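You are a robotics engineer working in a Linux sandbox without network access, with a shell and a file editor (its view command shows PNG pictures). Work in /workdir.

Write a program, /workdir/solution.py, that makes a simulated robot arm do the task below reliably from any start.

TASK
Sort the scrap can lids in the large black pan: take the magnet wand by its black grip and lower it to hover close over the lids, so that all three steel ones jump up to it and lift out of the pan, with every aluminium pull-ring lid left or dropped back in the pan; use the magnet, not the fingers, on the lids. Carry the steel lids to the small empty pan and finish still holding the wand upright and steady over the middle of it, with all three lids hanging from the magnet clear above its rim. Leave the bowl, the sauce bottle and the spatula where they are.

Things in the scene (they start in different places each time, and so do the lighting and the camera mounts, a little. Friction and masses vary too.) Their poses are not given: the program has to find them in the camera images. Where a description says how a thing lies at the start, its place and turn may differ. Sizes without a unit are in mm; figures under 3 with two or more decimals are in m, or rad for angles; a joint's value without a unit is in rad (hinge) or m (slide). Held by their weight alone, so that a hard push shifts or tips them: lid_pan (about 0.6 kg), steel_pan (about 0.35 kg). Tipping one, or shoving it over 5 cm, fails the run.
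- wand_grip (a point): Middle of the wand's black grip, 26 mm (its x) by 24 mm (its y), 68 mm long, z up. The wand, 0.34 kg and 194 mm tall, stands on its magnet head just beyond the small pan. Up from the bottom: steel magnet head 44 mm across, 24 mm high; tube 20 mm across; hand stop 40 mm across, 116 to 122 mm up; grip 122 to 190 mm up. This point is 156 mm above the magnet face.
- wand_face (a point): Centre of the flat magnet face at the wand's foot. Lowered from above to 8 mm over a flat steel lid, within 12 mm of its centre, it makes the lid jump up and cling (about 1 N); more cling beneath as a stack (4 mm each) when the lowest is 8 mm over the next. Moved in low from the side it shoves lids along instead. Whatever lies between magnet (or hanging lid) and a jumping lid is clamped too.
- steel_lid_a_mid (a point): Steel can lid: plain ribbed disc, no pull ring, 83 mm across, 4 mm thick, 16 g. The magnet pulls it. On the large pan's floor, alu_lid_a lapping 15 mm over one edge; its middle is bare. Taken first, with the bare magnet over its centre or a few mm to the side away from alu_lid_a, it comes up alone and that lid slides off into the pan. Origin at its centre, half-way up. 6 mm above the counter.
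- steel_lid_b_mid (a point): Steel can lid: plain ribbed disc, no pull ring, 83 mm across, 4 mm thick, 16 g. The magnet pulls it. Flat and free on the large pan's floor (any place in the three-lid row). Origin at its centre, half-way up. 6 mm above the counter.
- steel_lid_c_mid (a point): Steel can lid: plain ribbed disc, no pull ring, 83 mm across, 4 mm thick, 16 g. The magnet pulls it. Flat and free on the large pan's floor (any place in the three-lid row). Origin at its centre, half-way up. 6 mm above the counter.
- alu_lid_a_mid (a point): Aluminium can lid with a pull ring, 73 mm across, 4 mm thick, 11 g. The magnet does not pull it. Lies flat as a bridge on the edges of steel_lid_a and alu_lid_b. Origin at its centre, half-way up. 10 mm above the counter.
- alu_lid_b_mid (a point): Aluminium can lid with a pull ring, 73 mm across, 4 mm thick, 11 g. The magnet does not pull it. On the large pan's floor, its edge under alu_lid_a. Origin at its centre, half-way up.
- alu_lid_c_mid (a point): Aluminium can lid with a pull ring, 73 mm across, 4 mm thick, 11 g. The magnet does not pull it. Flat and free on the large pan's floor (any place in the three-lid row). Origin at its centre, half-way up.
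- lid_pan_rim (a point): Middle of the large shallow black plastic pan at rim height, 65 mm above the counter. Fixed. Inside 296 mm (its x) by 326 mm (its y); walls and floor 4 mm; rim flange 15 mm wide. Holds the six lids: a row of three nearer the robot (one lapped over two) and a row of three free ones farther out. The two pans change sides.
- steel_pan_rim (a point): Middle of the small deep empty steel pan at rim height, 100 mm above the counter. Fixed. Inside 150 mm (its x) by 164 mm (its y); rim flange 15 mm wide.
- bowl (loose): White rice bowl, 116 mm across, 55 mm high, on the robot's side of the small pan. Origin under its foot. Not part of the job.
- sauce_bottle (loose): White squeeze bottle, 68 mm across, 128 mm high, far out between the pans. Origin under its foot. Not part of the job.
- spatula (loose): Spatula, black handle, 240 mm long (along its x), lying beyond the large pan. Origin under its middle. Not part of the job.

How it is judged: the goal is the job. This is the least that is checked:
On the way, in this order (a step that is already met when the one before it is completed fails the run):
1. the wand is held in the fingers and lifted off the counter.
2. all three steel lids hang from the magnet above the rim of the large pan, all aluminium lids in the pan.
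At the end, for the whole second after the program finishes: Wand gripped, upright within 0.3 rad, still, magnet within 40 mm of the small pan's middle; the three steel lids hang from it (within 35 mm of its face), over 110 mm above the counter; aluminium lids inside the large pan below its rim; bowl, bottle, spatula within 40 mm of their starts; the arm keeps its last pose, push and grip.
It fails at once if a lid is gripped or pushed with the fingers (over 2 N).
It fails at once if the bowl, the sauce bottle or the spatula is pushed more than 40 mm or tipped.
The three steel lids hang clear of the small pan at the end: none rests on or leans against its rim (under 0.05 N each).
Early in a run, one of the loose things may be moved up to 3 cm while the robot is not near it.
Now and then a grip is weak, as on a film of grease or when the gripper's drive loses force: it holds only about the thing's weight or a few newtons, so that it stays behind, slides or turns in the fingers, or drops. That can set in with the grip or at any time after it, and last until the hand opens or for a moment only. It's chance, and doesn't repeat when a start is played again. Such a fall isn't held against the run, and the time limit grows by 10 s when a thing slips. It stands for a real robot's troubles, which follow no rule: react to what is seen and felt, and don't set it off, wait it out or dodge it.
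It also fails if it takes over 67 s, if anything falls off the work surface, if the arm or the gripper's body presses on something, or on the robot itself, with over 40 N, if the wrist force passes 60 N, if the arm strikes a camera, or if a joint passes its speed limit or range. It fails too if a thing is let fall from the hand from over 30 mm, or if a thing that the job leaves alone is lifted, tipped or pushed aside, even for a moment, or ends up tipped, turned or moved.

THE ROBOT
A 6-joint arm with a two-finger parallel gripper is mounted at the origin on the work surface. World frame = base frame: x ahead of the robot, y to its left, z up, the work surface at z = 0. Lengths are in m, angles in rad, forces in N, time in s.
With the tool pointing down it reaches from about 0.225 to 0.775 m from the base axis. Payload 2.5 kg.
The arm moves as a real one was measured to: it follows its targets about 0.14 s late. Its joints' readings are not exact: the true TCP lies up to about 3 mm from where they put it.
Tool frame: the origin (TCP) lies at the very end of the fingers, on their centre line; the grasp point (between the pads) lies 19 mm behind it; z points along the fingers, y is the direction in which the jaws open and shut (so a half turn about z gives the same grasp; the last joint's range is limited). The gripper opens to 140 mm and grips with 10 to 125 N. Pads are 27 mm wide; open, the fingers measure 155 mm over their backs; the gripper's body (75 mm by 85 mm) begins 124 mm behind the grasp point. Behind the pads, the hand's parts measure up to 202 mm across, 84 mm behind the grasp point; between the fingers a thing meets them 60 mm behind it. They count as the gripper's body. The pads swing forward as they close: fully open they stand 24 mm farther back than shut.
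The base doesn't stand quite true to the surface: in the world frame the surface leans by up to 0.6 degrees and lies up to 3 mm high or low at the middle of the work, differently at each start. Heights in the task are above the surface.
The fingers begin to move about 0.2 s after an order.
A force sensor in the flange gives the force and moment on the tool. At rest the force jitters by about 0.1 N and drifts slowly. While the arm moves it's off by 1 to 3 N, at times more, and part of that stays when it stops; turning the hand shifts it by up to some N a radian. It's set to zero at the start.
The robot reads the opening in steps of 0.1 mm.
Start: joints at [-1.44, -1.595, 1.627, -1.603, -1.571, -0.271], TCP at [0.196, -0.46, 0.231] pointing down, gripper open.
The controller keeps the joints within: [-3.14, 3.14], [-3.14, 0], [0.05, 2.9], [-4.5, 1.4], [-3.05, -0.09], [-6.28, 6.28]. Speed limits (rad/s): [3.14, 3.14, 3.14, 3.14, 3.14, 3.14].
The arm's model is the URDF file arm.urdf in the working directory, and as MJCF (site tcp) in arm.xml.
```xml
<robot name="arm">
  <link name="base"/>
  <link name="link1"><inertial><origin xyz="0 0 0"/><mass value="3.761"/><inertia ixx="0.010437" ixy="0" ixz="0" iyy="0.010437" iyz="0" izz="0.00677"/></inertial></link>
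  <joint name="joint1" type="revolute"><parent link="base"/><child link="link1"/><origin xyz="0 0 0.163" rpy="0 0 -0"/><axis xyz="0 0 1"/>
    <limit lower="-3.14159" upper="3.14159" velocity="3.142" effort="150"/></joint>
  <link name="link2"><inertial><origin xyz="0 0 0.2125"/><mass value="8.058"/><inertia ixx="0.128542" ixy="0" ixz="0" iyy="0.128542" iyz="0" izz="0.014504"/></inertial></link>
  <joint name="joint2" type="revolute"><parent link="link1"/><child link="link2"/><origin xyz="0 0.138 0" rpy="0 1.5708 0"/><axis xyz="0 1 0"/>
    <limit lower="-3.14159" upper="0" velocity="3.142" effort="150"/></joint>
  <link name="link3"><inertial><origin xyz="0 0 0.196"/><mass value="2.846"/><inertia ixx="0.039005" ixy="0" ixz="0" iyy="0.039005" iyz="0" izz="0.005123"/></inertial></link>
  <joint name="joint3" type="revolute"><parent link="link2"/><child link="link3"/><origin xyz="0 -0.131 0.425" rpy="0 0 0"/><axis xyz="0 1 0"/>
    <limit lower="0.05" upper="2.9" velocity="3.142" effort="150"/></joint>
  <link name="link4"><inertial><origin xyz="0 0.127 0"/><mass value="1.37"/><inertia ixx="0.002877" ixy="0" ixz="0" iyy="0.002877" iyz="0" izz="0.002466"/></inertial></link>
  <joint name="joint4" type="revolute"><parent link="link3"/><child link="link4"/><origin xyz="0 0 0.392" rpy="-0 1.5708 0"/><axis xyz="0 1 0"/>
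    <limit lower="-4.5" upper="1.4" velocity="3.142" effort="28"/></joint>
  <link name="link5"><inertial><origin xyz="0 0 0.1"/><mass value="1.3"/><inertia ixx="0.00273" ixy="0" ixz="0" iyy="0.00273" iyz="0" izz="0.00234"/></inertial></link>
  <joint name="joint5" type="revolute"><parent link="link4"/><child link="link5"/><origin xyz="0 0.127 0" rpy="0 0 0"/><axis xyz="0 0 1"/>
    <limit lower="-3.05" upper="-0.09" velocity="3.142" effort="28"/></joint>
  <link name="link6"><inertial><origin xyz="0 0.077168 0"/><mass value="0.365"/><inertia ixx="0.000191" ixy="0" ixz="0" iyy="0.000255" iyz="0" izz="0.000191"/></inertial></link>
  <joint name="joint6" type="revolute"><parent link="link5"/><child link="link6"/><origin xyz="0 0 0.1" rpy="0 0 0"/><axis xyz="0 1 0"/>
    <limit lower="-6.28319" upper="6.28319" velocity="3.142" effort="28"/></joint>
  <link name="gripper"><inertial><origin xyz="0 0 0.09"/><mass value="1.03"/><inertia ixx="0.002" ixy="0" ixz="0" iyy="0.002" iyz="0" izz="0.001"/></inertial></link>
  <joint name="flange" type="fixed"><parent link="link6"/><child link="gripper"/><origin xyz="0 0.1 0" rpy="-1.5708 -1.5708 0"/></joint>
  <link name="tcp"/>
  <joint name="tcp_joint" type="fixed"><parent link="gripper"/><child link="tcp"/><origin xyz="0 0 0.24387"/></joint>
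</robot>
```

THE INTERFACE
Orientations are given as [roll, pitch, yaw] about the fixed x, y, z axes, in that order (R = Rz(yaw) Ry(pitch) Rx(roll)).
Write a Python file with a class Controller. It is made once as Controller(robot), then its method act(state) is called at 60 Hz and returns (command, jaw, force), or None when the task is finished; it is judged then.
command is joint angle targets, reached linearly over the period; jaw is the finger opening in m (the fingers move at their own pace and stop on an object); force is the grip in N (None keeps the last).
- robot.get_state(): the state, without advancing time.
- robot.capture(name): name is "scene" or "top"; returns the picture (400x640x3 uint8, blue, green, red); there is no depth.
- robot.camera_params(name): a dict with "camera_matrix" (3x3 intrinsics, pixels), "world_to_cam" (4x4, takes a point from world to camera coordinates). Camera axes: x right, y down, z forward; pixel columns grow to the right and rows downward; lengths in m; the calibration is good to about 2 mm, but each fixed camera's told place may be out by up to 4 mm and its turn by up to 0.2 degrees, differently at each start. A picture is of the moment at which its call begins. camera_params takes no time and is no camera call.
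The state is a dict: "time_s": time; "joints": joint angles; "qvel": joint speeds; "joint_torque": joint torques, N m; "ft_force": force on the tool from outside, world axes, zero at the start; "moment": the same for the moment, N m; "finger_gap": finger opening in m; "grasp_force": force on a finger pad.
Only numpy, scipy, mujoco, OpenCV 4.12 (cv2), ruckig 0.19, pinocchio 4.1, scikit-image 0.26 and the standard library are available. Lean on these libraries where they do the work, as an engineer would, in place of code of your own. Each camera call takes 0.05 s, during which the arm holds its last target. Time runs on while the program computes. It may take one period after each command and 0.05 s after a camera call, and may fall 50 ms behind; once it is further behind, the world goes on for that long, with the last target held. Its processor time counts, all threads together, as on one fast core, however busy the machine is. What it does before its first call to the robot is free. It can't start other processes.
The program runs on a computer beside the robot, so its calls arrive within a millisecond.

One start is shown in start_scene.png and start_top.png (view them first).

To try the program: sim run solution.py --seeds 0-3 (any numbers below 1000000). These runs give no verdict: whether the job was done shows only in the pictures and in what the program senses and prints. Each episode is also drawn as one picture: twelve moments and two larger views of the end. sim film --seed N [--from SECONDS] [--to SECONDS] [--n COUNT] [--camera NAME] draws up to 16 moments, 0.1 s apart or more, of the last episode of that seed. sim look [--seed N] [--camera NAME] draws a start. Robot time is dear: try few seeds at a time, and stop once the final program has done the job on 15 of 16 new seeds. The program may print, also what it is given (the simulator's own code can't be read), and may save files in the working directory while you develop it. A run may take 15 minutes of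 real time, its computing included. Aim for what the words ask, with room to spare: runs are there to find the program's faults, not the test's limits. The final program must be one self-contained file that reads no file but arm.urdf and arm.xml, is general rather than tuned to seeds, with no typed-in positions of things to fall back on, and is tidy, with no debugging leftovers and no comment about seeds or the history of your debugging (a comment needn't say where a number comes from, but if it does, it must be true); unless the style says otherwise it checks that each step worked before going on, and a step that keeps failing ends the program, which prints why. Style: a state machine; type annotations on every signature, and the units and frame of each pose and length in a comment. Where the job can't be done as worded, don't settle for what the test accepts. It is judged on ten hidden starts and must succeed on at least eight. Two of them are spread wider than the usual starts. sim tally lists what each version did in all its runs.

View /workdir/start_scene.png

View /workdir/start_top.png

```bash
cd /workdir; ls -la; cat arm.xml; sim --help; nproc
```

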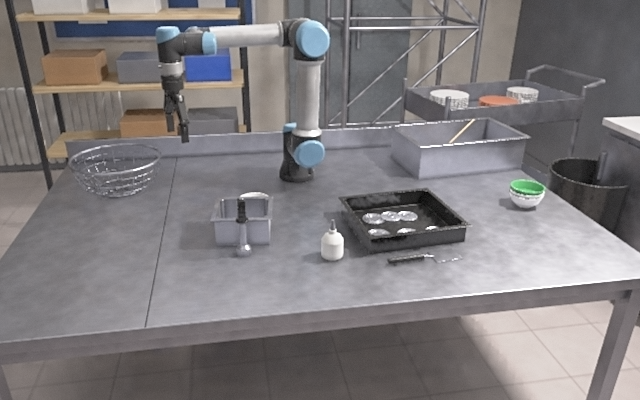

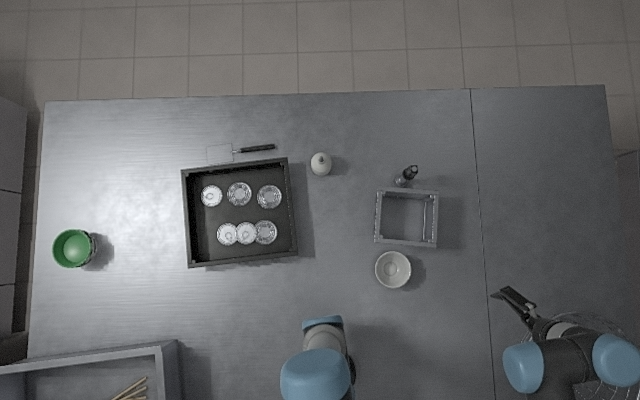

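```text
total 668
drwxr-xr-x  3 agent agent   4096 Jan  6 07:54 .
drwxr-xr-x 23 root  root    4096 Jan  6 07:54 ..
-rw-r--r--  1 agent agent   2854 Jan  1  1970 arm.urdf
-rw-r--r--  1 agent agent   1910 Jan  1  1970 arm.xml
drwxr-xr-x  2 agent agent   4096 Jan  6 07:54 pics
-rw-r--r--  1 agent agent 331150 Jan  1  1970 start_scene.png
-rw-r--r--  1 agent agent 327857 Jan  1  1970 start_top.png
<mujoco model="arm">
  <compiler angle="radian" eulerseq="XYZ"/>
  <worldbody>
    <body name="link1" pos="0 0 0.163" euler="0 0 -0">
      <joint name="joint1" axis="0 0 1" range="-3.14159 3.14159" armature="2.92"/>
      <inertial pos="0 0 0" mass="3.761" fullinertia="0.010437 0.010437 0.00677 0 0 0"/>
      <body name="link2" pos="0 0.138 0" euler="0 1.5708 0">
        <joint name="joint2" axis="0 1 0" range="-3.14159 0" armature="2.93"/>
        <inertial pos="0 0 0.2125" mass="8.058" fullinertia="0.128542 0.128542 0.014504 0 0 0"/>
        <body name="link3" pos="0 -0.131 0.425" euler="0 0 0">
          <joint name="joint3" axis="0 1 0" range="0.05 2.9" armature="2.59"/>
          <inertial pos="0 0 0.196" mass="2.846" fullinertia="0.039005 0.039005 0.005123 0 0 0"/>
          <body name="link4" pos="0 0 0.392" euler="-0 1.5708 0">
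            <joint name="joint4" axis="0 1 0" range="-4.5 1.4" armature="0.304"/>
            <inertial pos="0 0.127 0" mass="1.37" fullinertia="0.002877 0.002877 0.002466 0 0 0"/>
            <body name="link5" pos="0 0.127 0" euler="0 0 0">
              <joint name="joint5" axis="0 0 1" range="-3.05 -0.09" armature="0.299"/>
              <inertial pos="0 0 0.1" mass="1.3" fullinertia="0.00273 0.00273 0.00234 0 0 0"/>
              <body name="link6" pos="0 0 0.1" euler="0 0 0">
                <joint name="joint6" axis="0 1 0" range="-6.28319 6.28319" armature="0.292"/>
                <inertial pos="0 0.077168 0" mass="0.365" fullinertia="0.000191 0.000255 0.000191 0 0 0"/>
                <body name="gripper" pos="0 0.1 0" euler="-1.5708 -1.5708 0">
                  <inertial pos="0 0 0.090" mass="1.03" diaginertia="0.002 0.002 0.001"/>
                  <site name="tcp" pos="0 0 0.24387"/>
                </body>
              </body>
            </body>
          </body>
        </body>
      </body>
    </body>
  </worldbody>
</mujoco>usage: sim [-h] {run,look,film,tally} ...

positional arguments:
  {run,look,film,tally}

options:
  -h, --help            show this help message and exit
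4
```

```bash
cd /workdir; sim run --help; sim look --help; sim film --help; sim tally --help; sim tally; sim look --seed 1 --camera top; ls pics; python -c "import cv2,sys;print(cv2.__version__,sys.version)"
```

```text
usage: sim run [-h] [--seeds SEEDS] [--film] program

positional arguments:
  program

options:
  -h, --help     show this help message and exit
  --seeds SEEDS
  --film
usage: sim look [-h] [--seed SEED] [--camera CAMERA]

options:
  -h, --help       show this help message and exit
  --seed SEED
  --camera CAMERA
usage: sim film [-h] [--seed SEED] [--from START] [--to STOP] [--n N]
                [--camera CAMERA]

options:
  -h, --help       show this help message and exit
  --seed SEED
  --from START
  --to STOP
  --n N
  --camera CAMERA
usage: sim tally [-h] [program]

positional arguments:
  program

options:
  -h, --help  show this help message and exit
no runs yet
picture: /workdir/pics/look_1.png
look_1.png
4.12.0 3.13.15 (main, Aug  5 2026, 12:25:43) [GCC 15.3.0]
```

View /workdir/pics/look_1.png

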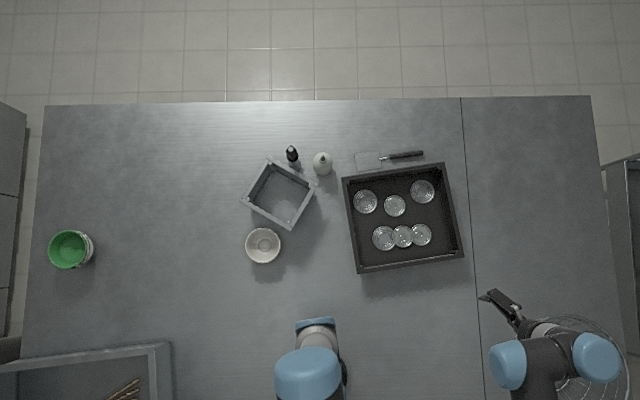

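```bash
cd /workdir; mkdir -p data; cat > grab.py <<'E'
import numpy as np, pickle, glob
class Controller:
    def __init__(s, robot):
        s.r=robot
    def act(s, st):
        d={'state':st}
        for n in ('top','scene'):
            d[n]=[s.r.capture(n) for _ in range(3)]
            d[n+'_p']=s.r.camera_params(n)
        import hashlib
        h=hashlib.md5(np.asarray(d['top_p']['world_to_cam']).tobytes()).hexdigest()[:6]
        pickle.dump(d,open(f'data/g_{h}.pkl','wb'))
        print(h, st); 
        np.set_printoptions(precision=4,suppress=True)
        for n in ('top','scene'):
            T=np.array(d[n+'_p']['world_to_cam']); print(np.array(d[n+'_p']['camera_matrix']).ravel(), np.linalg.inv(T))
        return None
E
time sim run grab.py --seeds 0-5; ls data pics
```

```text
seed 0: ran (1.6 s)
  peaks (forces smoothed over 0.04 s; joint_speed as a share of its limit): {'wrist_N': 0.02, 'joint_speed': 0.0}
  printed:
    36d5b1 {'time_s': 0.0, 'joints': array([-1.440324, -1.594512,  1.62726 , -1.603488, -1.5708  , -0.27138 ]), 'qvel': array([ 4.68321985e-04, -2.20890682e-04, -9.99765792e-04, -9.10995008e-05,
           -5.84445429e-04,  3.74020190e-05]), 'joint_torque': array([-9.28446449e-02, -2.25120111e+01, -2.37133326e+01, -2.64758832e+00,
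           -3.18791293e-03,  3.28935219e-03]), 'ft_force': array([0., 0., 0.]), 'moment': array([-8.37471907e-05, -1.17834973e-03,  7.12796005e-04]), 'grasp_force': 0.0, 'finger_gap': 0.140052}
    [366.7246   0.     320.7346   0.     366.7246 204.8276   0.       0.
       1.    ] [[-0.0059 -0.9899  0.1417  0.3785]
     [-1.      0.0063  0.0026 -0.0105]
     [-0.0035 -0.1417 -0.9899  1.2456]
     [ 0.      0.      0.      1.    ]]
    [526.5071   0.     317.8694   0.     526.5071 205.9815   0.       0.
       1.    ] [[ 0.1836  0.4182 -0.8896  2.0766]
     [ 0.9829 -0.0686  0.1706 -0.287 ]
     [ 0.0103 -0.9058 -0.4236  0.8489]
     [ 0.      0.      0.      1.    ]]
seed 1: ran (1.6 s)
  peaks (forces smoothed over 0.04 s; joint_speed as a share of its limit): {'wrist_N': 0.02, 'joint_speed': 0.0}
  printed:
    930cd0 {'time_s': 0.0, 'joints': array([-1.440288, -1.594488,  1.627212, -1.603524, -1.570788, -0.271284]), 'qvel': array([-7.57094261e-05,  2.42720470e-04, -9.62327138e-04, -2.42617359e-04,
            3.92836683e-04,  6.03507416e-04]), 'joint_torque': array([ 1.94365257e-01, -2.27379385e+01, -2.36959471e+01, -2.63711852e+00,
            2.29831664e-02,  7.68670586e-03]), 'ft_force': array([0., 0., 0.]), 'moment': array([0.01365774, 0.00910464, 0.00514639]), 'grasp_force': 0.0, 'finger_gap': 0.140052}
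    [366.7246   0.     320.7346   0.     366.7246 204.8276   0.       0.
       1.    ] [[-0.0204 -0.9898  0.1413  0.3729]
     [-0.9998  0.0203 -0.0023  0.0066]
     [-0.0006 -0.1414 -0.99    1.2675]
     [ 0.      0.      0.      1.    ]]
    [526.5071   0.     317.8694   0.     526.5071 205.9815   0.       0.
       1.    ] [[ 0.1996  0.3942 -0.8971  2.0855]
     [ 0.9799 -0.0764  0.1845 -0.3061]
     [ 0.0042 -0.9158 -0.4015  0.8004]
     [ 0.      0.      0.      1.    ]]
seed 2: ran (1.6 s)
  peaks (forces smoothed over 0.04 s; joint_speed as a share of its limit): {'wrist_N': 0.03, 'joint_speed': 0.0}
  printed:
    81a654 {'time_s': 0.0, 'joints': array([-1.44024 , -1.594476,  1.627224, -1.603488, -1.570824, -0.271248]), 'qvel': array([-0.00049228, -0.00045846,  0.00027174,  0.00031977,  0.00011922,
           -0.00051086]), 'joint_torque': array([-1.58141604e-01, -2.24822765e+01, -2.37165529e+01, -2.65022659e+00,
           -6.32283207e-03, -5.98959012e-03]), 'ft_force': array([0., 0., 0.]), 'moment': array([-0.00020966,  0.00198417,  0.00149625]), 'grasp_force': 0.0, 'finger_gap': 0.140052}
    [366.7246   0.     320.7346   0.     366.7246 204.8276   0.       0.
       1.    ] [[ 0.0123 -0.9892  0.1461  0.3697]
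     [-0.9997 -0.0152 -0.0186  0.0145]
     [ 0.0207 -0.1458 -0.9891  1.2701]
     [ 0.      0.      0.      1.    ]]
    [526.5071   0.     317.8694   0.     526.5071 205.9815   0.       0.
       1.    ] [[ 0.1824  0.4113 -0.893   2.0943]
     [ 0.9831 -0.0921  0.1584 -0.2822]
     [-0.0171 -0.9068 -0.4212  0.8351]
     [ 0.      0.      0.      1.    ]]
seed 3: ran (1.6 s)
  peaks (forces smoothed over 0.04 s; joint_speed as a share of its limit): {'wrist_N': 0.02, 'joint_speed': 0.0}
  printed:
    dec08a {'time_s': 0.0, 'joints': array([-1.440276, -1.594488,  1.627188, -1.6035  , -1.57074 , -0.271296]), 'qvel': array([-0.00014204,  0.0005331 ,  0.00012773,  0.00018699, -0.00030311,
           -0.00059691]), 'joint_torque': array([-2.53768706e-01, -2.27133298e+01, -2.37046495e+01, -2.63082980e+00,
           -1.68334514e-02, -1.19493059e-03]), 'ft_force': array([0., 0., 0.]), 'moment': array([-0.01075198,  0.00168406,  0.00819651]), 'grasp_force': 0.0, 'finger_gap': 0.140052}
    [366.7246   0.     320.7346   0.     366.7246 204.8276   0.       0.
       1.    ] [[ 0.0233 -0.9918  0.1257  0.3736]
     [-0.9997 -0.0217  0.0141  0.0036]
     [-0.0112 -0.126  -0.992   1.2661]
     [ 0.      0.      0.      1.    ]]
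    [526.5071   0.     317.8694   0.     526.5071 205.9815   0.       0.
       1.    ] [[ 0.1845  0.4241 -0.8866  2.0866]
     [ 0.9828 -0.0811  0.1657 -0.2961]
     [-0.0017 -0.902  -0.4318  0.8492]
     [ 0.      0.      0.      1.    ]]
seed 4: ran (1.6 s)
  peaks (forces smoothed over 0.04 s; joint_speed as a share of its limit): {'wrist_N': 0.02, 'joint_speed': 0.0}
  printed:
    27bf75 {'time_s': 0.0, 'joints': array([-1.440288, -1.594476,  1.627224, -1.603464, -1.570788, -0.271308]), 'qvel': array([-1.41154784e-04,  1.51674385e-04,  3.73626623e-04, -9.53137931e-04,
            1.54719537e-06,  3.49359446e-04]), 'joint_torque': array([ 1.63909715e-01, -2.28167580e+01, -2.36989699e+01, -2.63225254e+00,
            2.88961865e-03, -4.52755729e-03]), 'ft_force': array([0., 0., 0.]), 'moment': array([ 0.00190732, -0.00356732,  0.01669331]), 'grasp_force': 0.0, 'finger_gap': 0.140052}
    [366.7246   0.     320.7346   0.     366.7246 204.8276   0.       0.
       1.    ] [[ 0.0144 -0.9889  0.1481  0.372 ]
     [-0.9998 -0.0122  0.0161 -0.0039]
     [-0.0141 -0.1483 -0.9888  1.2722]
     [ 0.      0.      0.      1.    ]]
    [526.5071   0.     317.8694   0.     526.5071 205.9815   0.       0.
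       1.    ] [[ 0.1861  0.3941 -0.9     2.0967]
     [ 0.9824 -0.0879  0.1647 -0.2666]
     [-0.0142 -0.9149 -0.4035  0.8297]
     [ 0.      0.      0.      1.    ]]
seed 5: ran (1.6 s)
  peaks (forces smoothed over 0.04 s; joint_speed as a share of its limit): {'wrist_N': 0.02, 'joint_speed': 0.0}
  printed:
    e2e05c {'time_s': 0.0, 'joints': array([-1.440276, -1.594524,  1.627212, -1.603548, -1.570776, -0.271344]), 'qvel': array([ 3.29273754e-04,  1.16817257e-03, -7.84523775e-04, -9.23942110e-04,
            3.72758149e-04,  3.37112307e-05]), 'joint_torque': array([-1.50985992e-01, -2.24225508e+01, -2.37314797e+01, -2.64662222e+00,
           -1.26520694e-02,  3.82754639e-03]), 'ft_force': array([0., 0., 0.]), 'moment': array([-0.01606548, -0.00565041, -0.00137061]), 'grasp_force': 0.0, 'finger_gap': 0.140052}
    [366.7246   0.     320.7346   0.     366.7246 204.8276   0.       0.
       1.    ] [[-0.0147 -0.9906  0.136   0.3734]
     [-0.9999  0.0135 -0.01    0.007 ]
     [ 0.0081 -0.1362 -0.9907  1.2555]
     [ 0.      0.      0.      1.    ]]
    [526.5071   0.     317.8694   0.     526.5071 205.9815   0.       0.
       1.    ] [[ 0.1795  0.4122 -0.8933  2.0821]
     [ 0.9834 -0.0501  0.1745 -0.3037]
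     [ 0.0272 -0.9097 -0.4143  0.8325]
     [ 0.      0.      0.      1.    ]]
6 run
data:
g_27bf75.pkl
g_36d5b1.pkl
g_81a654.pkl
g_930cd0.pkl
g_dec08a.pkl
g_e2e05c.pkl

pics:
look_1.png

real	0m8.927s
user	0m0.027s
sys	0m0.009s
```

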